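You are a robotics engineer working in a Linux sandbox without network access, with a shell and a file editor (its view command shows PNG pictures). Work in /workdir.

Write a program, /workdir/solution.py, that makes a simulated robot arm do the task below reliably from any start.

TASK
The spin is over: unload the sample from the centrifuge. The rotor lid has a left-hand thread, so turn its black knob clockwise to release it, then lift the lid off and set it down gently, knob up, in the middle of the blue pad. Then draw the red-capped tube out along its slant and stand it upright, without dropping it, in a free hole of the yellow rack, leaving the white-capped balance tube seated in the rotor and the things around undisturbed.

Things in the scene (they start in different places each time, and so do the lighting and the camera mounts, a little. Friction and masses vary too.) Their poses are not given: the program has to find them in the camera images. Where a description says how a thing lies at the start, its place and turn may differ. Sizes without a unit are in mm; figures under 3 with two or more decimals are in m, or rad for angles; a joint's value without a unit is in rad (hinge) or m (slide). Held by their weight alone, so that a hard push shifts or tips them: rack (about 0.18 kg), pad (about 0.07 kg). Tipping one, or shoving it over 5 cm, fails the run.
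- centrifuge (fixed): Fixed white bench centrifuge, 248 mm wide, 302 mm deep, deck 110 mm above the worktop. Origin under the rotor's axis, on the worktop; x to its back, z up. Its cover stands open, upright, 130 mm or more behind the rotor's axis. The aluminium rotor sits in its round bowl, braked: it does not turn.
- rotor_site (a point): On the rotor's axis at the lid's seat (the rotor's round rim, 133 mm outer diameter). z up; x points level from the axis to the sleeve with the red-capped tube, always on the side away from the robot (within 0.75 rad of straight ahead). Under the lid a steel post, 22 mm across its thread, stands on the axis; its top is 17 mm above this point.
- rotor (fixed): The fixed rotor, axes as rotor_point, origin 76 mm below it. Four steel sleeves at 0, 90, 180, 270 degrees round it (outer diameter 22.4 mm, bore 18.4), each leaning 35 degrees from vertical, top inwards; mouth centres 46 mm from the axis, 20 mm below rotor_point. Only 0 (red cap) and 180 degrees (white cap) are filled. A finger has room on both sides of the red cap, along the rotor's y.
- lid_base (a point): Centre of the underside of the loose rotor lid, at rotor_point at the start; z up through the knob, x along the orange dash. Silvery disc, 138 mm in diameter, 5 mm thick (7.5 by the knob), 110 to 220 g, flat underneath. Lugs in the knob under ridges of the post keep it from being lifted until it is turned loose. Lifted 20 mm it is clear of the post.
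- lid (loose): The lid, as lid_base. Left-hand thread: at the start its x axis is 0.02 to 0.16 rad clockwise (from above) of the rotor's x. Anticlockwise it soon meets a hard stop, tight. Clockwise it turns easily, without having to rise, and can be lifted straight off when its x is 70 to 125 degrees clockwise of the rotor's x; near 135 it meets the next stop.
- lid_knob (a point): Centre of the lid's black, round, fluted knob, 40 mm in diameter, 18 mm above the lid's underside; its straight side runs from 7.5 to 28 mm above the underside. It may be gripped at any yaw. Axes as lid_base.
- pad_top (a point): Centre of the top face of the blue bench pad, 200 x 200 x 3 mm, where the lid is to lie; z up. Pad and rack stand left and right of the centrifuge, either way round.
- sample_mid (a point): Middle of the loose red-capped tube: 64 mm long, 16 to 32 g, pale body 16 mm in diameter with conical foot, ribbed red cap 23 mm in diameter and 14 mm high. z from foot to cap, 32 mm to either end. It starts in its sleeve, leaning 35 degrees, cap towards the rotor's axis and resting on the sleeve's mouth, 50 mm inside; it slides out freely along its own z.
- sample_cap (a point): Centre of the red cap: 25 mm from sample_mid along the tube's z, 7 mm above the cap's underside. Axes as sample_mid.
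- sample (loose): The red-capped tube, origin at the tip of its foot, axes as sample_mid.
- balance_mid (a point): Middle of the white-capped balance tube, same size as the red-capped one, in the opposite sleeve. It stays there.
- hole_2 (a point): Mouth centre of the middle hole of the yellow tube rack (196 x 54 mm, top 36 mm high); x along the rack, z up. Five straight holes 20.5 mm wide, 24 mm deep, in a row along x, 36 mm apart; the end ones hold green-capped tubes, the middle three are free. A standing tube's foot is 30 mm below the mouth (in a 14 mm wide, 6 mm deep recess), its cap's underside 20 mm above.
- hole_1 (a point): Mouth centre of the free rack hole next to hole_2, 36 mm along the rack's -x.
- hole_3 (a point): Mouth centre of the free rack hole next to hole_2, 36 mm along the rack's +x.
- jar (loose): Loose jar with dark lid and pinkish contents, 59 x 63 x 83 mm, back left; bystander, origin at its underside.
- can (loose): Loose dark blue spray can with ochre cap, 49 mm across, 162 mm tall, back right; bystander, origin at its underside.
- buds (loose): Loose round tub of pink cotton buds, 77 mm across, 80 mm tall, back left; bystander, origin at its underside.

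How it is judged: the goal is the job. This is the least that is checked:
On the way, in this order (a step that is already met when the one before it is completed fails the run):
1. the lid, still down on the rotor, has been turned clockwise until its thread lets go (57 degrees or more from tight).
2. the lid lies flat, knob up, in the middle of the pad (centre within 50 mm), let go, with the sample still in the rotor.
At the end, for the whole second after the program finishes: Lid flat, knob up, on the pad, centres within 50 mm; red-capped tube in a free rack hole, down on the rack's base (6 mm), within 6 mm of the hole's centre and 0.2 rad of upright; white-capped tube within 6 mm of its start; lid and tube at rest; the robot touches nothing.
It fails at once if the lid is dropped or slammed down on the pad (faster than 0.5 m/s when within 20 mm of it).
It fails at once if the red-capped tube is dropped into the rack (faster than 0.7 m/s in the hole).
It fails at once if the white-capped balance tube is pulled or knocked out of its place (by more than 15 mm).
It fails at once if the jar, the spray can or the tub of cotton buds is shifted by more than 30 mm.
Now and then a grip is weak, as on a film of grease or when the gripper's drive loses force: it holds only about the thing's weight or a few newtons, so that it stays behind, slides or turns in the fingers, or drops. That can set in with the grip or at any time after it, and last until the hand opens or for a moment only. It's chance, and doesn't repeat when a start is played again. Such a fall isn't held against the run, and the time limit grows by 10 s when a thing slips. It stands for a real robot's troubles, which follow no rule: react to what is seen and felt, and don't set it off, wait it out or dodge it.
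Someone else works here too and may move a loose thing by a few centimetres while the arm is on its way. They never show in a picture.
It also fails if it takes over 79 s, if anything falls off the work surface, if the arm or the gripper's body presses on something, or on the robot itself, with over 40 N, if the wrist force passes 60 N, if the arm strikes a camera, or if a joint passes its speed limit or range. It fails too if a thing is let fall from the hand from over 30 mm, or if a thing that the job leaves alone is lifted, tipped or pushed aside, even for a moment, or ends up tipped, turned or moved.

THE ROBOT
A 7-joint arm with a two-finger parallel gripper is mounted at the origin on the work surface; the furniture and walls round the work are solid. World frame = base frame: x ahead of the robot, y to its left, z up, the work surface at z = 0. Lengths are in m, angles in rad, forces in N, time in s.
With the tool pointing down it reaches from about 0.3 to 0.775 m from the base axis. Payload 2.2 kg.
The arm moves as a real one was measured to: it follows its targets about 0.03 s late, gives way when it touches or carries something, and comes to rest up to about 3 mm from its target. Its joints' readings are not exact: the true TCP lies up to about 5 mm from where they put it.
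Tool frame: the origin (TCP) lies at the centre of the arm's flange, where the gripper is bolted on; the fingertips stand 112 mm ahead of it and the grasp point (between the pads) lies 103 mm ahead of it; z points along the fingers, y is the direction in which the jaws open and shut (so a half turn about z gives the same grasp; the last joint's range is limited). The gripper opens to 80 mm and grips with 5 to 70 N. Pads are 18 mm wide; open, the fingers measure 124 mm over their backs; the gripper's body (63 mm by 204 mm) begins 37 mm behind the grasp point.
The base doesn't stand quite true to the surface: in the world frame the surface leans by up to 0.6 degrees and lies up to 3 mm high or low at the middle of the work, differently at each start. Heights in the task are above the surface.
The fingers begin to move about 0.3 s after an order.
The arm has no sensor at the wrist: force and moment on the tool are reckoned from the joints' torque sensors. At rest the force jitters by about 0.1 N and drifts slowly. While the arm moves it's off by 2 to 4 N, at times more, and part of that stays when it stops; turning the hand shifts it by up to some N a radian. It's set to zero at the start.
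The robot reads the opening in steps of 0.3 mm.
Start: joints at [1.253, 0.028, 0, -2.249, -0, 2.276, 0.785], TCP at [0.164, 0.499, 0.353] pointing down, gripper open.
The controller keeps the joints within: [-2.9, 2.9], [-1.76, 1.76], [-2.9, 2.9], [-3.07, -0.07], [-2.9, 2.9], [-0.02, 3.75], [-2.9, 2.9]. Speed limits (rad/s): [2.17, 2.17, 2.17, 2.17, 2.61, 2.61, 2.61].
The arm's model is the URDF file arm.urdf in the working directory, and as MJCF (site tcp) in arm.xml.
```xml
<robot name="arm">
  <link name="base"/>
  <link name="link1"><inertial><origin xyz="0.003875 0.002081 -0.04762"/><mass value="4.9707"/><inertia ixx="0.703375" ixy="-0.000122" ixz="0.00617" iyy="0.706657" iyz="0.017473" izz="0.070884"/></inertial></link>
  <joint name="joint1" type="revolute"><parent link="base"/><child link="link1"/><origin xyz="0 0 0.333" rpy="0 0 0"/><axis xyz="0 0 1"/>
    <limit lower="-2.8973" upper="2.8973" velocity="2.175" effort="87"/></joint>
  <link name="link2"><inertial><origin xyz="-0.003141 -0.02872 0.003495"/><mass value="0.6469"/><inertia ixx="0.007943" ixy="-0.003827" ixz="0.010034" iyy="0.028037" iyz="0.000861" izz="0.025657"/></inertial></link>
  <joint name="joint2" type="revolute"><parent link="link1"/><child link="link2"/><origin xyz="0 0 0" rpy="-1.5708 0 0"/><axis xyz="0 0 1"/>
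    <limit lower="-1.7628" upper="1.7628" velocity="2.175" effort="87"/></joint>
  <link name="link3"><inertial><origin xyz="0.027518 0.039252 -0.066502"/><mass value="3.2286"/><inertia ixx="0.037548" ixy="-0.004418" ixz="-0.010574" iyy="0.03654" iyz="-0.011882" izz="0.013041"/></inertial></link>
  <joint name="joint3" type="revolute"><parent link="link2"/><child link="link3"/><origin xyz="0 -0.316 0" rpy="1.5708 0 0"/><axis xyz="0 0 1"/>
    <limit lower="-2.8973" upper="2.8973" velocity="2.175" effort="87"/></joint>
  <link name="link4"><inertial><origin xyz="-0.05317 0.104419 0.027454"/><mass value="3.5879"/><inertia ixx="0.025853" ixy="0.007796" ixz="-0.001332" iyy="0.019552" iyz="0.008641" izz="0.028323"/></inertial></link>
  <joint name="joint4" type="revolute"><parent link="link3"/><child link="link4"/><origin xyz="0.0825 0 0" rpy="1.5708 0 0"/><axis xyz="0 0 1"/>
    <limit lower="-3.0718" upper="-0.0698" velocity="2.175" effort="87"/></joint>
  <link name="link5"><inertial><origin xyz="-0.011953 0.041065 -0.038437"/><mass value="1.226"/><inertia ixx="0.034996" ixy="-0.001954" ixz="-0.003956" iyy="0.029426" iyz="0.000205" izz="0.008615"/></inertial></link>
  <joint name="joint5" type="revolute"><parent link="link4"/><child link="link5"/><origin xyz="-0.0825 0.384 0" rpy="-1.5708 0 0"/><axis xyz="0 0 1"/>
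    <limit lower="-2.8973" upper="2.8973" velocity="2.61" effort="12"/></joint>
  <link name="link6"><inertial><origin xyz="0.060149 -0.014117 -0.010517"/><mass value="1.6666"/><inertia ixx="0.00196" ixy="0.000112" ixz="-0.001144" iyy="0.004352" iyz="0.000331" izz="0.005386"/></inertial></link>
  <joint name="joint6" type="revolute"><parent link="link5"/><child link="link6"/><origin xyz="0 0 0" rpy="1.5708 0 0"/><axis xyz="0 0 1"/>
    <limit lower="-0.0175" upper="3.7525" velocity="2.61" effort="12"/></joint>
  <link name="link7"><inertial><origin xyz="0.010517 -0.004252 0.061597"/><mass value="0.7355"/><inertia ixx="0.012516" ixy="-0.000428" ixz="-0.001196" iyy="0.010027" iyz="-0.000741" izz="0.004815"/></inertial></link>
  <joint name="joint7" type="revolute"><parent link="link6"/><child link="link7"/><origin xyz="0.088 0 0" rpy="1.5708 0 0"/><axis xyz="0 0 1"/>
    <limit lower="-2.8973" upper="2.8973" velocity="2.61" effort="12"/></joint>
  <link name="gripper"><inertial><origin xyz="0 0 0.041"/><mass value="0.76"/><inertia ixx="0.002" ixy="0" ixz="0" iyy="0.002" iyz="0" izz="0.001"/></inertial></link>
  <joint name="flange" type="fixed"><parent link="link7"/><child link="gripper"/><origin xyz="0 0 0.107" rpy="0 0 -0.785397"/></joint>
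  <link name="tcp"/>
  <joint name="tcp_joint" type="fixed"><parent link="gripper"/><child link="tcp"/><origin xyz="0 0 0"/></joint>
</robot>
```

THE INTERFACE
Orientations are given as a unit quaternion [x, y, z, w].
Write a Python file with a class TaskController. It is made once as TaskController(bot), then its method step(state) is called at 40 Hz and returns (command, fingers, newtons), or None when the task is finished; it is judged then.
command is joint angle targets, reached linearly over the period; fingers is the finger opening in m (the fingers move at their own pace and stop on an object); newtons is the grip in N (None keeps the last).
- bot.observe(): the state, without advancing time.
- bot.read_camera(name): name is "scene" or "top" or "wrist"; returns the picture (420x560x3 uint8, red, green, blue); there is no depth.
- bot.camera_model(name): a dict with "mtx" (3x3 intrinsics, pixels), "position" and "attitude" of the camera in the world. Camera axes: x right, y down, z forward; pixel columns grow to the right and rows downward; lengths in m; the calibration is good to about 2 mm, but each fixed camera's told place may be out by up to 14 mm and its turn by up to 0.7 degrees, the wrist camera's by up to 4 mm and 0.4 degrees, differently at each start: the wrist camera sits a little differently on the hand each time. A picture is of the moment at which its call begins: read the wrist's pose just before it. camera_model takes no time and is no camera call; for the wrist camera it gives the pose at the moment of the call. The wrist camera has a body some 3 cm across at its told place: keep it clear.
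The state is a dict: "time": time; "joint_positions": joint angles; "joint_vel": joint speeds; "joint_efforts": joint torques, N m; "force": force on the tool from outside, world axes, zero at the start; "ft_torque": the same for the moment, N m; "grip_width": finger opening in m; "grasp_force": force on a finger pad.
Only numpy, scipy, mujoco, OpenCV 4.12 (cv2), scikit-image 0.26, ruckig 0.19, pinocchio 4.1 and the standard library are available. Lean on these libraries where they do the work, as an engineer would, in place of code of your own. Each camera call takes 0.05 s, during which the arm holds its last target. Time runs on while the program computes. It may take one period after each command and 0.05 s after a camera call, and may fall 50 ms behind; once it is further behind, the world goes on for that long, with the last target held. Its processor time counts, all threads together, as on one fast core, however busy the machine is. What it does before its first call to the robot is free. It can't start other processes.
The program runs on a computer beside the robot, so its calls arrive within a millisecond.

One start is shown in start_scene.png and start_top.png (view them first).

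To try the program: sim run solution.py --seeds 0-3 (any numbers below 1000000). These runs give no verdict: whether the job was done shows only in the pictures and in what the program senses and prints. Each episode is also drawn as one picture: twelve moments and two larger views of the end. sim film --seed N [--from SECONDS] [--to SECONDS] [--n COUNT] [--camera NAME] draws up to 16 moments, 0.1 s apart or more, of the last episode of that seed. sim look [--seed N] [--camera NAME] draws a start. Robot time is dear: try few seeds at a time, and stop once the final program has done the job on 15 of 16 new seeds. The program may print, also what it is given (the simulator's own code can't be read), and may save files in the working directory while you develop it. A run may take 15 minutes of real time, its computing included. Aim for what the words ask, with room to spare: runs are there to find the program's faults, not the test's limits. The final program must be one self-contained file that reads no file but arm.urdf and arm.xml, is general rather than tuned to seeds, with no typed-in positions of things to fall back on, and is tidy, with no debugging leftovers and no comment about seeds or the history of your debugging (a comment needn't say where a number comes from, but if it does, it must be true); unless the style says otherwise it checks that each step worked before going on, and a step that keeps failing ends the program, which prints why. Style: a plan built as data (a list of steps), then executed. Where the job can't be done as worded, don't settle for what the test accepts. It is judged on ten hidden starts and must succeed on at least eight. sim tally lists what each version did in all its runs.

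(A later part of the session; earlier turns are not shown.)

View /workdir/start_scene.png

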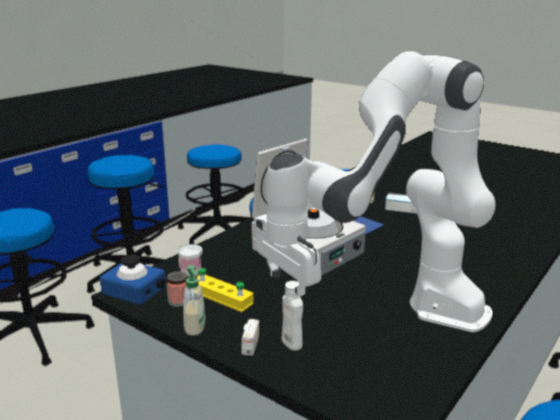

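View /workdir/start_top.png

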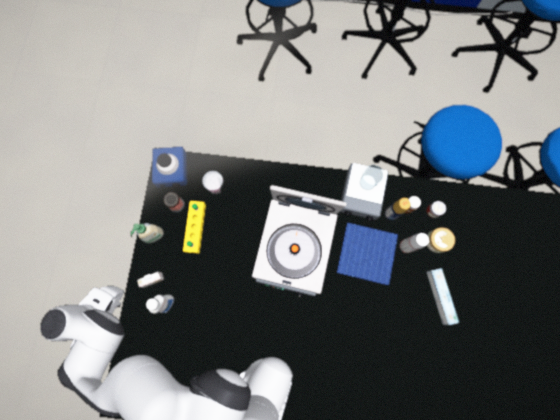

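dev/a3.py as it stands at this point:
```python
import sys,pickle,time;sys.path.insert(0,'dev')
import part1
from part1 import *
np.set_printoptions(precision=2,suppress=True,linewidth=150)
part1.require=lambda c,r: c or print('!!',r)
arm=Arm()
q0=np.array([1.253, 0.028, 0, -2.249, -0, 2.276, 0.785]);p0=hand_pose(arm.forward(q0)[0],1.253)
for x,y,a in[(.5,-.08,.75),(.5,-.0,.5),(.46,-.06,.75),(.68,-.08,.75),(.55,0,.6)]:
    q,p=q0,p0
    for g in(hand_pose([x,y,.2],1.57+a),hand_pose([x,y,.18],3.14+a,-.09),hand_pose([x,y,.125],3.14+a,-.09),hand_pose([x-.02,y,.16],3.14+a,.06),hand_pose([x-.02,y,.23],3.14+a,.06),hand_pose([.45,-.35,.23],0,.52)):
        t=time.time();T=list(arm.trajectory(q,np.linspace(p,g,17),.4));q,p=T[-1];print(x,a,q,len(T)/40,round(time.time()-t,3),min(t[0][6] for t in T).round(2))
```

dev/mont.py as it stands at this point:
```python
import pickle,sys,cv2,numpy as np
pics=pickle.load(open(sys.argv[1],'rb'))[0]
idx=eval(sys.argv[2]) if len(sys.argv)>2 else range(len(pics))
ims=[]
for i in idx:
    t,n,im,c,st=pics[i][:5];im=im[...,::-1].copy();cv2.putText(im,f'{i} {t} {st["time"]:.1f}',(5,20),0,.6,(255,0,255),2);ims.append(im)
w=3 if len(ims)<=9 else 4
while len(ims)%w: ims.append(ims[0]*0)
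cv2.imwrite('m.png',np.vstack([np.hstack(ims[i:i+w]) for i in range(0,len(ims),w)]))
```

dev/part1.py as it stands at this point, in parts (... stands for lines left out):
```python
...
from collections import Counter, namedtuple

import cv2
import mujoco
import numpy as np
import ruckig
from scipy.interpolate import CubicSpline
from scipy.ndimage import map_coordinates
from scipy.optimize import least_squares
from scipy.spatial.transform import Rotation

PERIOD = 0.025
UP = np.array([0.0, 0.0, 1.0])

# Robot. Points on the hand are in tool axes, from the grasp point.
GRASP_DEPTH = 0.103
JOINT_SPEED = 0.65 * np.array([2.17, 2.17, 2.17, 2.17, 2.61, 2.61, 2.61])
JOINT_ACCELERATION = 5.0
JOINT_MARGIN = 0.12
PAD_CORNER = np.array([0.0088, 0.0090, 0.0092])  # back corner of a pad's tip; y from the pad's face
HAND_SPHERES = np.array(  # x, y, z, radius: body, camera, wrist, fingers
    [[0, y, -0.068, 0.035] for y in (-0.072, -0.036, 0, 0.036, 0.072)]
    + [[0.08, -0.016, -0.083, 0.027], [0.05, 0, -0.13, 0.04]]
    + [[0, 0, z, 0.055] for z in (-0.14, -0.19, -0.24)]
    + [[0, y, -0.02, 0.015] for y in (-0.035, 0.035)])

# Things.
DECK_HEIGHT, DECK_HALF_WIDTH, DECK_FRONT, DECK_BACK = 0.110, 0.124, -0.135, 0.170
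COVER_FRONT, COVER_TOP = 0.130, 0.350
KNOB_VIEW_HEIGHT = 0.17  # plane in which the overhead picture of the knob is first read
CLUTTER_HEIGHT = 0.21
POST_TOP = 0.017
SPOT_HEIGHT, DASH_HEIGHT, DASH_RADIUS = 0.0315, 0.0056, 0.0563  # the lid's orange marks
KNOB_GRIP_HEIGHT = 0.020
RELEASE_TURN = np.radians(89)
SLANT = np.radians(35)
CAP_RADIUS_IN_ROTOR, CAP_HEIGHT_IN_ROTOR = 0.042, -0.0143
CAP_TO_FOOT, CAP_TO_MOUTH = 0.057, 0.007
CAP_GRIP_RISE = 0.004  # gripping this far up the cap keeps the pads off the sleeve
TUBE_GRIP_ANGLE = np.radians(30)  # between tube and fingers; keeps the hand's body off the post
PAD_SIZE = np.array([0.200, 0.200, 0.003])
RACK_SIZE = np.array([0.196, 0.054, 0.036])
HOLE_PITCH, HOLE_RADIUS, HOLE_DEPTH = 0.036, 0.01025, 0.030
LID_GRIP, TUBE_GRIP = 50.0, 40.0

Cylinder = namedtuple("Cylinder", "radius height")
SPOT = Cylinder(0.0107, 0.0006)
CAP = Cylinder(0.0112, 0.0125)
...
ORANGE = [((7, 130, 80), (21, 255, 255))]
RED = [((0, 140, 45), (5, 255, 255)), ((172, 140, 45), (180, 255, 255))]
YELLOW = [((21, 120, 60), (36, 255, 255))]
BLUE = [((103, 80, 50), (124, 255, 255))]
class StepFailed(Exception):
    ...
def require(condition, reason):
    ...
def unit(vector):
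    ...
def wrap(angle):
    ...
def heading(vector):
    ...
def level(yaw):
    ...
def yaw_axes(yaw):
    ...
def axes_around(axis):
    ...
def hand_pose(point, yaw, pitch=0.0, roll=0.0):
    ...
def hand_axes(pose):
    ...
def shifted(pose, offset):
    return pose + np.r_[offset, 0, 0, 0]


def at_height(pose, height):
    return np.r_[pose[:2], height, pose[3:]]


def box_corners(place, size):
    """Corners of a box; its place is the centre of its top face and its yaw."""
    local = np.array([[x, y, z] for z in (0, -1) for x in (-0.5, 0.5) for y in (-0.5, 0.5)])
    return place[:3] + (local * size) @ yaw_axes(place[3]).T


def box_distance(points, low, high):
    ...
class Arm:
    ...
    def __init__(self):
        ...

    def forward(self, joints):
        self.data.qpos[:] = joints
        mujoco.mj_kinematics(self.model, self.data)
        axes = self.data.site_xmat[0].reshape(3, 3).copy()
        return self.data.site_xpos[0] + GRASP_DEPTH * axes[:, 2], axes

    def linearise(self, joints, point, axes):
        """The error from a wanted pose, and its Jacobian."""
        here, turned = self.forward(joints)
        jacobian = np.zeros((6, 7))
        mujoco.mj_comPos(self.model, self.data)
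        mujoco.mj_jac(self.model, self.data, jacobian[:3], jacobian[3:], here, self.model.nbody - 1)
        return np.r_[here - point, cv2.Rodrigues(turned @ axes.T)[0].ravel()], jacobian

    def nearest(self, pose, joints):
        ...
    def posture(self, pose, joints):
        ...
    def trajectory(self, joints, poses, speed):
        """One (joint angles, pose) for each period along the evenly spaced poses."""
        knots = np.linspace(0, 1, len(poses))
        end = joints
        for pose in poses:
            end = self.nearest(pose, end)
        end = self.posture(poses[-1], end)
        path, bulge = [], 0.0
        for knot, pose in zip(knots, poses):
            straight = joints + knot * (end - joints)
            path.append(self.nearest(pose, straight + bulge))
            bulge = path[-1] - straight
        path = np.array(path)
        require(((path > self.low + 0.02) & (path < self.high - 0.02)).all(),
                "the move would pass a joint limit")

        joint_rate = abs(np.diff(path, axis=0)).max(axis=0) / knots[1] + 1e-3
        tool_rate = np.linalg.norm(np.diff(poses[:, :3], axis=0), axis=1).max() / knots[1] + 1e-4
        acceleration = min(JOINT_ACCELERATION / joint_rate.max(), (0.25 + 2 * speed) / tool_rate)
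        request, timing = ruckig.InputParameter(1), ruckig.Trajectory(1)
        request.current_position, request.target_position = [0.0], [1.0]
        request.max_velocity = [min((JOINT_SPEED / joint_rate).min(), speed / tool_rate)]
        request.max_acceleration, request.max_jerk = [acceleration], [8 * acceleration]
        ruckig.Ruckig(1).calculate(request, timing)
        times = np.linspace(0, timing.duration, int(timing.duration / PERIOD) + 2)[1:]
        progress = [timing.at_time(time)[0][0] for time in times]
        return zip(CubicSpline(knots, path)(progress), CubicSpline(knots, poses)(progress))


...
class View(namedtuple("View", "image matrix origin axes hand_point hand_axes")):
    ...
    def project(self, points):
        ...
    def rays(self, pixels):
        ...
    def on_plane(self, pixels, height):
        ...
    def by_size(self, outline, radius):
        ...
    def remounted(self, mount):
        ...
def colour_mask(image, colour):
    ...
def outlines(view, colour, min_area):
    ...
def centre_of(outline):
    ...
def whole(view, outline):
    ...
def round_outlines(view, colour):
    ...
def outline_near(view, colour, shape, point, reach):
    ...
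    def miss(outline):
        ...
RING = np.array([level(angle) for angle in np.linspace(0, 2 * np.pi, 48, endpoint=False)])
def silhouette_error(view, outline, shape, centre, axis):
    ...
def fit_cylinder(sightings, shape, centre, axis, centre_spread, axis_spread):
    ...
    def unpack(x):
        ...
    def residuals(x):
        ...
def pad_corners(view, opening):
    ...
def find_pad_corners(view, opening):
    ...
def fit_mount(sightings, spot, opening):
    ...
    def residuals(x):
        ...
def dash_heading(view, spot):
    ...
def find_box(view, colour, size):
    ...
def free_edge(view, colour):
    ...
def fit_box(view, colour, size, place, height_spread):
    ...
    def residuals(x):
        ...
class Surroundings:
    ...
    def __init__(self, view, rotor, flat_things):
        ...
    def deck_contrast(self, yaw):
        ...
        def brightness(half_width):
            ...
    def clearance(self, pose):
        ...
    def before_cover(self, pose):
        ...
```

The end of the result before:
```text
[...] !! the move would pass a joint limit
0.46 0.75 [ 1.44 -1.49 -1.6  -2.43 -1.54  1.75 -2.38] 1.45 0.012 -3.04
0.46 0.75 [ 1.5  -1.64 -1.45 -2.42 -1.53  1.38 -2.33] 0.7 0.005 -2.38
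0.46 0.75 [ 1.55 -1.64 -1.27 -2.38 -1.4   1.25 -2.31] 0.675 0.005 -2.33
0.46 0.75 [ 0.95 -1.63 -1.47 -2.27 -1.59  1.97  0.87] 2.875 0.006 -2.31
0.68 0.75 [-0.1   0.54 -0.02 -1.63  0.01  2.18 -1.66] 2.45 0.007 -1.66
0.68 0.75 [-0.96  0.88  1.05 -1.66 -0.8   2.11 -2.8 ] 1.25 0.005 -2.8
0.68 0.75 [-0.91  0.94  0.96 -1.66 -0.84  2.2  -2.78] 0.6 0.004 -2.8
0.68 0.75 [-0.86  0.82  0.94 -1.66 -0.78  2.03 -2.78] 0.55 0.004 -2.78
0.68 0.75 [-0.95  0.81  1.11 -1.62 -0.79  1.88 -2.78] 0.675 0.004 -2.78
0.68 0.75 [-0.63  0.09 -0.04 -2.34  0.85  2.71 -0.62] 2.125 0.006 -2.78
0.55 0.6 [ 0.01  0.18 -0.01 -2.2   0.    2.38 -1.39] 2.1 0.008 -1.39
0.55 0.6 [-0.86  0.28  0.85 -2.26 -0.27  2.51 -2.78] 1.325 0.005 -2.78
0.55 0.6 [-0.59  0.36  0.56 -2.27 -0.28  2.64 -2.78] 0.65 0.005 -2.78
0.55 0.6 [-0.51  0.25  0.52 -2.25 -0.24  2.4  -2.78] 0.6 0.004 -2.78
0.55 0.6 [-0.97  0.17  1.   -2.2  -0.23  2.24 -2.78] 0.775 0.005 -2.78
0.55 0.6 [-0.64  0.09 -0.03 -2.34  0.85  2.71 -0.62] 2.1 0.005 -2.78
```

```bash
cd /workdir; python3 - <<'E'
s=open('dev/part1.py').read()
a=s.index('    def linearise');b=s.index('        path, bulge')
s=s[:a]+'''    def nearest(self, pose, joints, locked=()):
        """The joint angles for a pose that lie nearest to the given ones."""
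        axes, jacobian = hand_axes(pose), np.zeros((6, 7))
        for _ in range(50):
            point, turned = self.forward(joints)
            error = np.r_[pose[:3] - point, cv2.Rodrigues(axes @ turned.T)[0].ravel()]
            if abs(error).max() < 3e-5:
                return joints
            mujoco.mj_comPos(self.model, self.data)
            mujoco.mj_jac(self.model, self.data, jacobian[:3], jacobian[3:], point, self.model.nbody - 1)
            jacobian[:, list(locked)] = 0
            change = jacobian.T @ np.linalg.solve(jacobian @ jacobian.T + 1e-5 * np.eye(6), error)
            joints = joints + change / max(1, abs(change).max() / 0.3)
        raise StepFailed("a pose is out of reach")

    def posture(self, pose):
        """Joint angles for a pose: elbow up, or swung to the right if the last joint runs short."""
        azimuth = heading(pose)
        last = np.pi / 4 + azimuth - pose[3]
        joints = self.nearest(pose, np.array([azimuth, 0.2, 0, -2.2, 0, 2.4, last]), locked=[2])
        if joints[6] > LAST_JOINT_LOW - 0.08:
            return joints
        joints = self.nearest(pose, np.array([azimuth - 1, 0.5, 1, -2.2, -0.5, 2.4, LAST_JOINT_LOW]))
        if joints[6] > LAST_JOINT_LOW:
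            return joints
        return self.nearest(pose, np.r_[joints[:6], LAST_JOINT_LOW], locked=[6])

    def within_limits(self, joints, margin):
        return ((joints > self.low + margin) & (joints < self.high - margin)).all()

    def reaches(self, pose):
        try:
            return self.within_limits(self.posture(pose), 0.1)
        except StepFailed:
            return False

    def trajectory(self, joints, poses, speed, end=None):
        """One (joint angles, pose) for each period along the evenly spaced poses."""
        knots = np.linspace(0, 1, len(poses))
        if end is None:
            end = joints
            for pose in poses:
                end = self.nearest(pose, end)
'''+s[b:]
s=s.replace('''        require(((path > self.low + 0.02) & (path < self.high - 0.02)).all(),
                "the move would pass a joint limit")''','''        require(self.within_limits(path, 0.02), "the move would pass a joint limit")''')
s=s.replace("JOINT_MARGIN = 0.12","LAST_JOINT_LOW = -2.62  # leaves the last joint room for small moves")
s=s.replace("import map_coordinates","import gaussian_filter1d, map_coordinates")
s=s.replace('''def box_corners''','''def rounded_path(poses, count=33):
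    """Evenly spaced poses along straight legs, with the corners rounded off."""
    poses = np.array(poses)
    legs = np.linalg.norm(np.diff(poses, axis=0) * np.repeat([1, 0.2], 3), axis=1) + 1e-6
    distance = np.r_[0, np.cumsum(legs)]
    even = np.column_stack([np.interp(np.linspace(0, distance[-1], count), distance, c) for c in poses.T])
    padded = np.pad(even, ((8, 8), (0, 0)), "reflect", reflect_type="odd")
    return gaussian_filter1d(padded, 2, axis=0)[8:-8]


def box_corners''')
open('dev/part1.py','w').write(s)
E
cat > dev/a3.py <<'E'
import sys,pickle,time;sys.path.insert(0,'dev')
from part1 import *
np.set_printoptions(precision=2,suppress=True,linewidth=150)
arm=Arm()
q0=np.array([1.253, 0.028, 0, -2.249, -0, 2.276, 0.785]);p0=hand_pose(arm.forward(q0)[0],1.253)
for x in(.44,.48,.52,.6,.7):
  for y,a in[(-.08,.8),(0,.6),(0,.36),(0,.33)]:
    q,p=q0,p0;o=[]
    try:
      for k,g in enumerate((hand_pose([x-.04,y,.2],1.57+a),hand_pose([x-.01,y,.19],3.14+a,-.09),hand_pose([x,y,.125],3.14+a,-.09),hand_pose([x-.02,y,.16],3.14+a,.06),hand_pose([x-.02,y,.23],3.14+a,.06),hand_pose([.45,-.35,.23],0,.52))):
        T=list(arm.trajectory(q,rounded_path([p,g]),.4,arm.posture(g) if k in(0,1,5) else None));q,p=T[-1];o+=[len(T)/40,min(t[0][6] for t in T)]
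        if k==2:qq=q
    except StepFailed as e:print(e)
    print(x,a,qq,np.array(o))
E
python3 dev/a3.py
```

```text
the move would pass a joint limit
Traceback (most recent call last):
  File "/workdir/dev/a3.py", line 14, in <module>
    print(x,a,qq,np.array(o))
              ^^
NameError: name 'qq' is not defined. Did you mean: 'q0'?
```

```bash
cd /workdir; cat > dev/a4.py <<'E'
import sys;sys.path.insert(0,'dev')
import part1
from part1 import *
part1.require=lambda c,r:0
np.set_printoptions(precision=2,suppress=True,linewidth=150)
arm=Arm()
for x in(.44,.5):
  p,g=hand_pose([x-.04,-.08,.2],2.37),hand_pose([x-.01,-.08,.19],3.94,-.09)
  print(arm.posture(g));print(np.array([t[0] for t in arm.trajectory(arm.posture(p),rounded_path([p,g]),.4,arm.posture(g))])[::-6][::-1])
E
python3 dev/a4.py; sed -i 's/;o=\[\]/;o=[];qq=0/' dev/a3.py; python3 dev/a3.py
```

```text
[-1.91  0.94  1.67 -2.53 -1.08  2.11 -2.62]
[[-0.2  -0.21  0.   -2.68  0.    2.47 -1.78]
 [-0.22 -0.2   0.02 -2.67  0.01  2.47 -1.81]
 [-0.31 -0.2   0.12 -2.67  0.03  2.48 -1.94]
 [-0.46 -0.2   0.28 -2.67  0.08  2.5  -2.15]
 [-0.62 -0.2   0.45 -2.67  0.14  2.51 -2.39]
 [-0.77 -0.21  0.61 -2.66  0.21  2.52 -2.63]
 [-0.91 -0.21  0.75 -2.65  0.28  2.53 -2.88]
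 [-1.04 -0.22  0.88 -2.64  0.36  2.53 -3.13]
 [-1.15 -0.24  0.99 -2.63  0.42  2.51 -3.38]
 [-1.24 -0.24  1.08 -2.61  0.47  2.5  -3.59]
 [-1.29 -0.25  1.12 -2.6   0.5   2.49 -3.7 ]
 [-1.29 -0.25  1.13 -2.6   0.5   2.49 -3.72]]
[-1.69  0.95  1.56 -2.34 -1.07  2.09 -2.62]
[[-0.17 -0.04  0.   -2.49  0.    2.45 -1.76]
 [-0.2  -0.04  0.03 -2.49  0.    2.45 -1.79]
 [-0.32 -0.03  0.15 -2.48  0.    2.46 -1.91]
 [-0.5  -0.03  0.33 -2.48  0.01  2.47 -2.09]
 [-0.68 -0.02  0.51 -2.48  0.01  2.49 -2.28]
 [-0.87 -0.01  0.7  -2.48  0.02  2.51 -2.48]
 [-1.06 -0.    0.89 -2.47  0.03  2.52 -2.67]
 [-1.25  0.02  1.08 -2.46  0.02  2.53 -2.85]
 [-1.46  0.07  1.28 -2.46 -0.04  2.53 -3.  ]
 [-1.58  0.19  1.39 -2.44 -0.21  2.52 -3.07]
 [-1.6   0.26  1.4  -2.43 -0.31  2.5  -3.1 ]
 [-1.6   0.27  1.4  -2.42 -0.32  2.49 -3.11]]
the move would pass a joint limit
0.44 0.8 0 [ 2.17 -1.78]
the move would pass a joint limit
0.44 0.6 0 [ 1.93 -1.38]
the move would pass a joint limit
0.44 0.36 0 [ 1.9  -1.14  1.5  -2.62]
0.44 0.33 [ 0.54  0.07 -0.52 -2.65  0.19  2.8  -2.84] [ 1.9  -1.11  1.52 -2.62  0.72 -2.84  0.75 -2.84  0.68 -2.62  1.8  -2.54]
the move would pass a joint limit
0.48 0.8 0 [ 2.15 -1.76]
the move would pass a joint limit
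0.48 0.6 0 [ 1.95 -1.38]
the move would pass a joint limit
0.48 0.36 0 [ 1.95 -1.14]
the move would pass a joint limit
0.48 0.33 0 [ 1.95 -1.11]
the move would pass a joint limit
0.52 0.8 0 [ 2.17 -1.75]
0.52 0.6 [-1.01  0.43  0.95 -2.35 -0.59  2.61 -2.56] [ 2.   -1.38  1.45 -2.74  0.75 -2.74  0.57 -2.62  0.78 -2.87  2.33 -2.87]
0.52 0.36 [-0.95  0.39  0.89 -2.36 -0.56  2.64 -2.33] [ 2.   -1.14  1.38 -2.55  0.75 -2.55  0.6  -2.42  0.68 -2.65  2.12 -2.65]
0.52 0.33 [-0.94  0.39  0.88 -2.36 -0.57  2.64 -2.3 ] [ 2.   -1.11  1.38 -2.52  0.75 -2.52  0.6  -2.4   0.68 -2.62  2.1  -2.62]
0.6 0.8 [-1.23  0.97  1.19 -1.98 -1.06  2.18 -2.68] [ 2.27 -1.73  1.55 -2.71  0.65 -2.71  0.55 -2.68  0.68 -2.72  2.02 -2.72]
0.6 0.6 [-0.83  0.61  0.83 -2.06 -0.64  2.47 -2.55] [ 2.12 -1.39  1.23 -2.64  0.65 -2.64  0.57 -2.57  0.68 -2.66  1.93 -2.66]
0.6 0.36 [-0.78  0.58  0.79 -2.07 -0.62  2.49 -2.31] [ 2.12 -1.15  1.23 -2.4   0.65 -2.4   0.6  -2.36  0.68 -2.44  1.77 -2.44]
0.6 0.33 [-0.78  0.58  0.78 -2.07 -0.62  2.5  -2.28] [ 2.12 -1.12  1.23 -2.37  0.65 -2.37  0.6  -2.34  0.68 -2.42  1.75 -2.42]
a pose is out of reach
0.7 0.8 0 [ 2.42 -1.71]
0.7 0.6 [-0.64  0.85  0.76 -1.62 -0.66  2.27 -2.6 ] [ 2.27 -1.39  1.25 -2.63  0.65 -2.63  0.57 -2.6   0.68 -2.64  2.05 -2.64]
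0.7 0.36 [-0.6   0.82  0.71 -1.64 -0.64  2.3  -2.37] [ 2.27 -1.15  1.25 -2.4   0.65 -2.4   0.6  -2.39  0.68 -2.42  1.9  -2.42]
0.7 0.33 [-0.59  0.82  0.7  -1.64 -0.63  2.3  -2.34] [ 2.27 -1.12  1.25 -2.37  0.65 -2.37  0.6  -2.36  0.68 -2.4   1.88 -2.4 ]
```

```bash
cd /workdir; python3 - <<'E'
s=open('dev/part1.py').read()
a=s.index('    def nearest');b=s.index('        joint_rate =')
s=s[:a]+'''    def inverse(self, pose, joints):
        """Joint angles for a pose, from a guess; the third joint stays put, so the elbow stays up."""
        axes, jacobian = hand_axes(pose), np.zeros((6, 7))
        for _ in range(50):
            point, turned = self.forward(joints)
            error = np.r_[pose[:3] - point, cv2.Rodrigues(axes @ turned.T)[0].ravel()]
            if abs(error).max() < 3e-5:
                return joints
            mujoco.mj_comPos(self.model, self.data)
            mujoco.mj_jac(self.model, self.data, jacobian[:3], jacobian[3:], point, self.model.nbody - 1)
            jacobian[:, 2] = 0
            change = jacobian.T @ np.linalg.solve(jacobian @ jacobian.T + 1e-5 * np.eye(6), error)
            joints = joints + change / max(1, abs(change).max() / 0.3)
        raise StepFailed("a pose is out of reach")

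    def within_limits(self, joints, margin):
        return ((joints > self.low + margin) & (joints < self.high - margin)).all()

    def reaches(self, pose):
        azimuth = heading(pose)
        guess = np.array([azimuth, 0.3, 0, -2.0, 0, 2.3, np.pi / 4 + azimuth - pose[3]])
        try:
            joints = self.inverse(pose, guess)
        except StepFailed:
            return False
        return self.within_limits(joints, 0.12) and joints[3] < ELBOW_STRETCHED

    def trajectory(self, joints, poses, speed):
        """One (joint angles, pose) for each period along the evenly spaced poses."""
        knots = np.linspace(0, 1, len(poses))
        path = []
        for pose in poses:
            joints = self.inverse(pose, joints)
            require(self.within_limits(joints, 0.03), "the move would pass a joint limit")
            path.append(joints)

'''+s[b:]
s=s.replace("LAST_JOINT_LOW = -2.62  # leaves the last joint room for small moves","ELBOW_STRETCHED = -0.8")
s=s.replace("CAP_GRIP_RISE = 0.004","CAP_GRIP_RISE = 0.005").replace("np.radians(30)  # between tube and fingers; keeps the hand's body off the post","np.radians(26)  # tube to fingers: the hand's body clears the post, the camera the cover")
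s=s.replace("CLUTTER_HEIGHT = 0.21\n","CLUTTER_HEIGHT = 0.21\nTRAVEL_HEIGHT = 0.235\n")
open('dev/part1.py','w').write(s)
E
cat > dev/part2.py <<'E'
# ---------------------------------------------------------------- robot

class Robot:
    """Moves, grips and pictures. Methods that take time yield once per control period."""

    def __init__(self, bot):
        self.bot, self.arm = bot, Arm()
        self.state = bot.observe()
        self.joints = np.array(self.state["joint_positions"])
        point, axes = self.arm.forward(self.joints)
        self.pose = hand_pose(point, heading(axes[:, 0]))
        self.trim = np.zeros(7)
        self.mount = np.zeros(6)
        self.opening, self.grip_force = 0.08, LID_GRIP
        self.held_width = None
        self.last_held_at = None

    def command(self):
        return self.joints + self.trim, self.opening, self.grip_force

    def hand(self):
        """The measured grasp point and tool axes."""
        return self.arm.forward(self.bot.observe()["joint_positions"])

    def look(self, camera="wrist"):
        hand, model = self.hand(), self.bot.camera_model(camera)
        view = View(self.bot.read_camera(camera), np.array(model["mtx"]), np.array(model["position"]),
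                    Rotation.from_quat(model["attitude"]).as_matrix(), *hand)
        return view.remounted(self.mount) if camera == "wrist" else view

    def holding(self):
        return self.held_width is not None and self.state["grip_width"] > 0.6 * self.held_width

    def wait(self, seconds):
        for _ in range(round(seconds / PERIOD)):
            yield

    def settle(self, seconds=0.35):
        """Come to rest, trimming the targets to take up the arm's sag."""
        yield from self.wait(0.075)
        for _ in self.wait(seconds - 0.075):
            lag = self.joints - self.state["joint_positions"]
            self.trim = np.clip(self.trim + 0.15 * lag, -0.008, 0.008)
            yield

    def feel(self, poses, speed, stop):
        """Move through the poses until stop(change of force) holds; returns whether it did."""
        rest = np.array(self.state["force"])
        for self.joints, self.pose in self.arm.trajectory(self.joints, rounded_path([self.pose, *poses]), speed):
            yield
            if self.holding():
                self.last_held_at = self.pose[:3]
            if stop(self.state["force"] - rest):
                return True
        return False

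    def move(self, *poses, speed=0.45, limit=25.0):
        blocked = yield from self.feel(poses, speed, lambda force: np.linalg.norm(force) > limit)
        require(not blocked, "the hand met resistance")

    def lower(self, height, speed, push):
        """Go straight down until something pushes back; returns whether it did."""
        return (yield from self.feel([at_height(self.pose, height)], speed, lambda force: force[2] > push))

    def rise(self, height):
        if self.pose[2] < height - 0.002:
            yield from self.move(at_height(self.pose, height), speed=0.3, limit=35.0)

    def open_to(self, opening):
        self.opening, self.held_width = opening, None
        for _ in self.wait(1.6):
            if abs(self.state["grip_width"] - opening) < 0.0015:
                return
            yield
        raise StepFailed("the fingers do not reach their opening")

    def grip(self, width, force):
        self.opening, self.grip_force = 0.0, force
        widths = []
        for _ in self.wait(1.6):
            yield
            widths.append(self.state["grip_width"])
            if len(widths) > 20 and np.ptp(widths[-6:]) < 0.0004:
                break
        require(abs(widths[-1] - width) < 0.005, f"the fingers closed to {1000 * widths[-1]:.0f} mm")
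        self.held_width, self.last_held_at = widths[-1], self.pose[:3]


# ---------------------------------------------------------------- the job

class Job:
    """The steps of the plan, and what they have found out."""

    def __init__(self, robot):
        self.robot = robot
        self.overhead = self.surroundings = None
        self.pad = self.rack = self.rotor = self.locked_heading = None
        self.spot, self.lid_axis, self.lid_heading = None, UP, None
        self.cap = self.tube_axis = self.tube_in_hand = None
        self.hole_offset = self.rack_yaw = None

    def survey(self):
        yield
        view = self.overhead = self.robot.look("top")
        self.pad, self.rack = find_box(view, BLUE, PAD_SIZE), find_box(view, YELLOW, RACK_SIZE)
        require(self.pad is not None and self.rack is not None, "pad or rack not seen from above")
        between = (self.pad[:2] + self.rack[:2]) / 2
        spots = [view.on_plane(centre_of(o), KNOB_VIEW_HEIGHT) for o in outlines(view, ORANGE, 12)]
        spots = [spot for spot in spots if np.linalg.norm(spot[:2] - between) < 0.25]
        require(spots, "no knob seen between pad and rack")
        self.spot = min(spots, key=lambda spot: np.linalg.norm(spot[:2] - between))

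    def measure_rotor(self):
        """Calibrate the wrist camera on the closed lid, and the overhead one against it."""
        robot, sightings, spot = self.robot, [], self.spot
        robot.opening, robot.mount = 0.052, np.zeros(6)
        yield from robot.rise(TRAVEL_HEIGHT + 0.025)
        for back, height, yaw in ((0.03, 0.075, 2.5), (0.01, 0.05, 0.9), (0.0, 0.028, 0.8)):
            yield from robot.move(hand_pose(spot + [-back, 0, height], yaw))
            yield from robot.wait(0.15)
            view = robot.look()
            outline = outline_near(view, ORANGE, SPOT, spot, 0.07)
            require(outline is not None, "the wrist camera does not see the knob")
            sightings.append((view, outline))
            spot = view.on_plane(centre_of(outline), KNOB_VIEW_HEIGHT)
        robot.mount = fit_mount(sightings, spot, robot.opening)
        sightings = [(view.remounted(robot.mount), outline) for view, outline in sightings]
        spot = fit_cylinder(sightings, SPOT, spot, UP, 0.02, 0.002)[0]
        self.lid_heading = self.locked_heading = dash_heading(sightings[1][0], spot)
        require(self.lid_heading is not None, "the lid's dash is not seen")

        correction = spot - self.overhead.on_plane(self.overhead.project(self.spot), spot[2])
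        self.overhead = self.overhead._replace(origin=self.overhead.origin + correction)
        self.pad[:3] += correction
        self.rack[:3] += correction
        self.spot, self.rotor = spot, spot - SPOT_HEIGHT * UP
        self.surroundings = Surroundings(self.overhead, self.rotor, [(self.pad, PAD_SIZE), (self.rack, RACK_SIZE)])

    # Ways across the bench.

    def route(self, start, goal):
        """Waypoints to a goal; long ways pass in front of the cover."""
        if np.linalg.norm(goal[:2] - start[:2]) < 0.1:
            return [goal]
        first, last = self.surroundings.before_cover(start), self.surroundings.before_cover(goal)
        return [first, last, goal]

    def travel(self, goal):
        yield from self.robot.move(*self.route(self.robot.pose, goal))
        yield from self.robot.wait(0.15)

    def roomiest(self, options):
        """Of (choice, poses, cost) options, the reachable choice that leaves the hand most room."""
        def merit(option):
            return min([0.025] + [self.surroundings.clearance(pose) for pose in option[1]]) - option[2]

        for choice, poses, _ in sorted(options, key=merit, reverse=True):
            if all(self.robot.arm.reaches(pose) for pose in poses):
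                return choice
        raise StepFailed("the place is out of reach")

    def sight(self, colour, shape, point, reach, name):
        view = self.robot.look()
        outline = outline_near(view, colour, shape, point, reach)
        require(outline is not None, f"{name} is not seen where it should be")
        return view, outline

    # The lid.

    def lid_seated(self):
        return np.linalg.norm(self.spot - SPOT_HEIGHT * UP - self.rotor) < 0.008

    def turn_left(self):
        """The clockwise turn that the lid still needs."""
        return wrap(self.lid_heading - self.locked_heading + RELEASE_TURN)

    def grip_knob(self):
        robot = self.robot
        pose = hand_pose(self.spot - (SPOT_HEIGHT - KNOB_GRIP_HEIGHT) * UP, self.lid_heading + 0.8)
        robot.opening = 0.056
        yield from robot.move(shifted(pose, 0.032 * UP), speed=0.2)
        yield from robot.open_to(0.056)
        yield from robot.move(pose, speed=0.1, limit=12.0)
        yield from robot.settle(0.2)
        yield from robot.grip(0.038, LID_GRIP)

    def unscrew(self):
        robot = self.robot
        yield from robot.move(robot.pose - [0, 0, 0, self.turn_left(), 0, 0])
        yield from robot.wait(0.1)
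        self.lid_heading = dash_heading(robot.look(), self.spot)
        require(self.lid_heading is not None and abs(self.turn_left()) < 0.2, "the lid did not turn with the hand")

    def lift_lid(self):
        robot = self.robot
        yield from robot.move(shifted(robot.pose, 0.006 * UP), speed=0.02, limit=15.0)
        yield from robot.move(at_height(robot.pose, self.rotor[2] + POST_TOP + KNOB_GRIP_HEIGHT + 0.015), speed=0.1, limit=15.0)
        robot.look()
        require(robot.holding(), "the lid slipped out")

    def carry_lid(self):
        robot = self.robot
        def option(yaw):
            down = hand_pose(self.pad[:3] + KNOB_GRIP_HEIGHT * UP, yaw)
            return yaw, np.linspace(down, at_height(down, robot.pose[2]), 4), 0.003 * abs(yaw - robot.pose[3])
        yaw = self.roomiest([option(yaw) for yaw in np.arange(-2.6, 3.7, 0.2)])
        yield from self.travel(hand_pose([*self.pad[:2], robot.pose[2]], yaw))

    def lay_lid(self):
        robot = self.robot
        self.pad = fit_box(robot.look(), BLUE, PAD_SIZE, self.pad, 0.001)
        rest = self.pad[2] + KNOB_GRIP_HEIGHT
        yield from robot.move(hand_pose([*self.pad[:2], rest + 0.014], robot.pose[3]), speed=0.25)
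        yield from robot.wait(0.1)
        robot.look()
        require((yield from robot.lower(rest - 0.012, 0.02, 4.0)), "the lid did not touch down")
        yield from robot.open_to(0.056)
        yield from robot.rise(TRAVEL_HEIGHT)
        robot.look()

    def find_tube(self):
        robot = self.robot
        robot.opening = 0.032
        yaw = self.locked_heading + 0.09
        sightings = []
        for side in (1, 0):
            cap = self.rotor + CAP_RADIUS_IN_ROTOR * level(yaw) + CAP_HEIGHT_IN_ROTOR * UP
            axis = np.cos(SLANT) * UP - np.sin(SLANT) * level(yaw)
            if side:
                pose = hand_pose(self.rotor + 0.06 * UP, yaw + np.copysign(1.2, robot.pose[3] - yaw))
            else:
                pose = hand_pose(cap, yaw, SLANT - TUBE_GRIP_ANGLE)
                pose = shifted(pose, -0.045 * hand_axes(pose)[:, 2])
            yield from self.travel(pose)
            sightings.append(self.sight(RED, CAP, cap, 0.04, "the red cap"))
            self.cap, _, misfit = fit_cylinder(sightings, CAP, cap, axis, 0.003, 0.02)
            yaw = heading(self.cap - self.rotor)
            print('cap', (self.cap - self.rotor) @ yaw_axes(yaw), yaw, self.locked_heading, misfit)
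        self.tube_axis = np.cos(SLANT) * UP - np.sin(SLANT) * level(yaw)

    def grip_cap(self):
        robot = self.robot
        pose = hand_pose(self.cap + CAP_GRIP_RISE * self.tube_axis, heading(-self.tube_axis), SLANT - TUBE_GRIP_ANGLE)
        yield from robot.settle(0.25)
        yield from robot.move(pose, speed=0.07, limit=10.0)
        yield from robot.settle()
        robot.look()
        yield from robot.grip(0.023, TUBE_GRIP)
        robot.look(); robot.look("scene")
        point, axes = robot.hand()
        self.tube_in_hand = (self.cap - point) @ axes, self.tube_axis @ axes

    def draw_tube(self):
        robot = self.robot
        start, mouth = robot.pose, self.cap - CAP_TO_MOUTH * self.tube_axis
        def drawn(length, righting):
            turn = Rotation.from_rotvec(righting * level(start[3] + np.pi / 2))
            return hand_pose(mouth + turn.apply(start[:3] - mouth + length * self.tube_axis), start[3], start[4] - righting)
        yield from robot.move(*[drawn(*stage) for stage in ((0.012, 0.0), (0.022, 0.07), (0.034, 0.17), (0.056, 0.2))], speed=0.05, limit=15.0)
        robot.look()
        yield from robot.rise(TRAVEL_HEIGHT)
        robot.look()

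    def hole(self):
        return self.rack[:3] + self.hole_offset * level(self.rack[3])

    def upright(self, foot, yaw):
        cap, axis = self.tube_in_hand
        pose = hand_pose(foot + CAP_TO_FOOT * UP, yaw, np.arctan2(axis[0], -axis[2]))
        return shifted(pose, -hand_axes(pose) @ cap)

    def carry_tube(self):
        robot = self.robot
        self.hole_offset = 0
        def option(yaw):
            down = self.upright(self.hole() - HOLE_DEPTH * UP, yaw)
            return yaw, np.linspace(down, at_height(down, TRAVEL_HEIGHT), 4), 0.002 * abs(yaw - robot.pose[3])
        yaw = self.rack_yaw = self.roomiest([option(yaw) for yaw in np.arange(-2.6, 3.7, 0.2)])
        yield from self.travel(at_height(hand_pose(self.rack[:3] + 0.02 * level(yaw), yaw), TRAVEL_HEIGHT))
        print(yaw, self.rack)
        for height in (0.045, 0.008, None):
            rack = fit_box(robot.look(), YELLOW, RACK_SIZE, self.rack, 0.004); print(rack)
            if rack is not None and height == 0.045: self.rack = rack
            if height:
                yield from robot.move(self.upright(self.hole() + height * UP, yaw), speed=0.25)
                yield from robot.settle()
        print((yield from robot.lower(robot.pose[2] - 0.045, 0.025, 4.0)), robot.pose - self.upright(self.hole() - HOLE_DEPTH * UP, yaw))
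        robot.look()
        yield from robot.open_to(0.04)
        robot.look()
        yield from robot.rise(0.13)
        robot.look()
        yield from robot.move(at_height(hand_pose(self.rack[:3], yaw), 0.2))
        robot.look()


Step = namedtuple("Step", "name action fallback")

PLAN = [Step(n, getattr(Job, n), None) for n in "survey measure_rotor grip_knob unscrew lift_lid carry_lid lay_lid find_tube grip_cap draw_tube carry_tube".split()]


class TaskController:
    def __init__(self, bot):
        self.robot = Robot(bot)
        self.job = Job(self.robot)
        self.run = self.execute()

    def execute(self):
        for step in PLAN:
            try:
                yield from step.action(self.job)
                print(step.name, self.robot.state["time"])
            except StepFailed as failure:
                print(failure)
                return

    def step(self, state):
        self.robot.state = state
        for _ in self.run:
            return self.robot.command()
        return None
E
cat > dev/hook.py <<'E'

import pickle as _pk, traceback as _tb
np.set_printoptions(precision=4,suppress=True,linewidth=150)
_look=Robot.look;_P=[];_L=[]
def _lk(s,camera='wrist'):
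    import sys
    v=_look(s,camera);f=sys._getframe(1);_P.append((f.f_code.co_name,camera,v.image,tuple(v[1:]),s.state));return v
Robot.look=_lk
_T=TaskController
class TaskController(_T):
    def step(s,st):
        try: r=_T.step(s,st)
        except Exception: print(_tb.format_exc());r=None
        _L.append((st,s.robot.pose.copy()))
        if r is None or 78.5<st['time']<78.56:
            n='dev/r_%05d.pkl'%(int(abs(_P[0][3][1]).sum()*1e8)%100000);print(n,'mount',s.robot.mount,'rotor',s.job.rotor)
            _pk.dump((_P,_L,{k:v for k,v in vars(s.job).items() if isinstance(v,(np.ndarray,float,int)) or type(v) is tuple}),open(n,'wb'))
        return r
E
cat dev/part1.py dev/part2.py dev/hook.py > dev/t.py; sim run dev/t.py --seeds 2; python3 dev/mont.py $(ls -t dev/r_*.pkl|head -1) 'range(3,len(pics))'
```

View /workdir/m.png

```text
seed 2: ran (22.22 s)
  peaks (forces smoothed over 0.04 s; joint_speed as a share of its limit): {'wrist_N': 21.61, 'joint_speed': 0.65}; upsets: ['pad was moved 19 mm at 10.9 s']
  printed:
    survey 0.025
    measure_rotor 4.9
    grip_knob 7.45
    unscrew 8.95
    lift_lid 10.125
    carry_lid 11.55
    lay_lid 15.4
    cap [ 0.0418  0.     -0.0159] -0.6052147334439177 -0.8390229084261527 0.4981731441335082
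    cap [ 0.0419 -0.     -0.0152] -0.6169238828334911 -0.8390229084261527 0.5874868893346689
    find_tube 18.35
    grip_cap 20.55
    the hand met resistance
    dev/r_71380.pkl mount [ 0.0039 -0.0029  0.0033  0.0016 -0.0007 -0.0059] rotor [0.4424 0.0352 0.1312]
seed 2 drawn, picture: /workdir/pics/film_3_2.png
1 run
```

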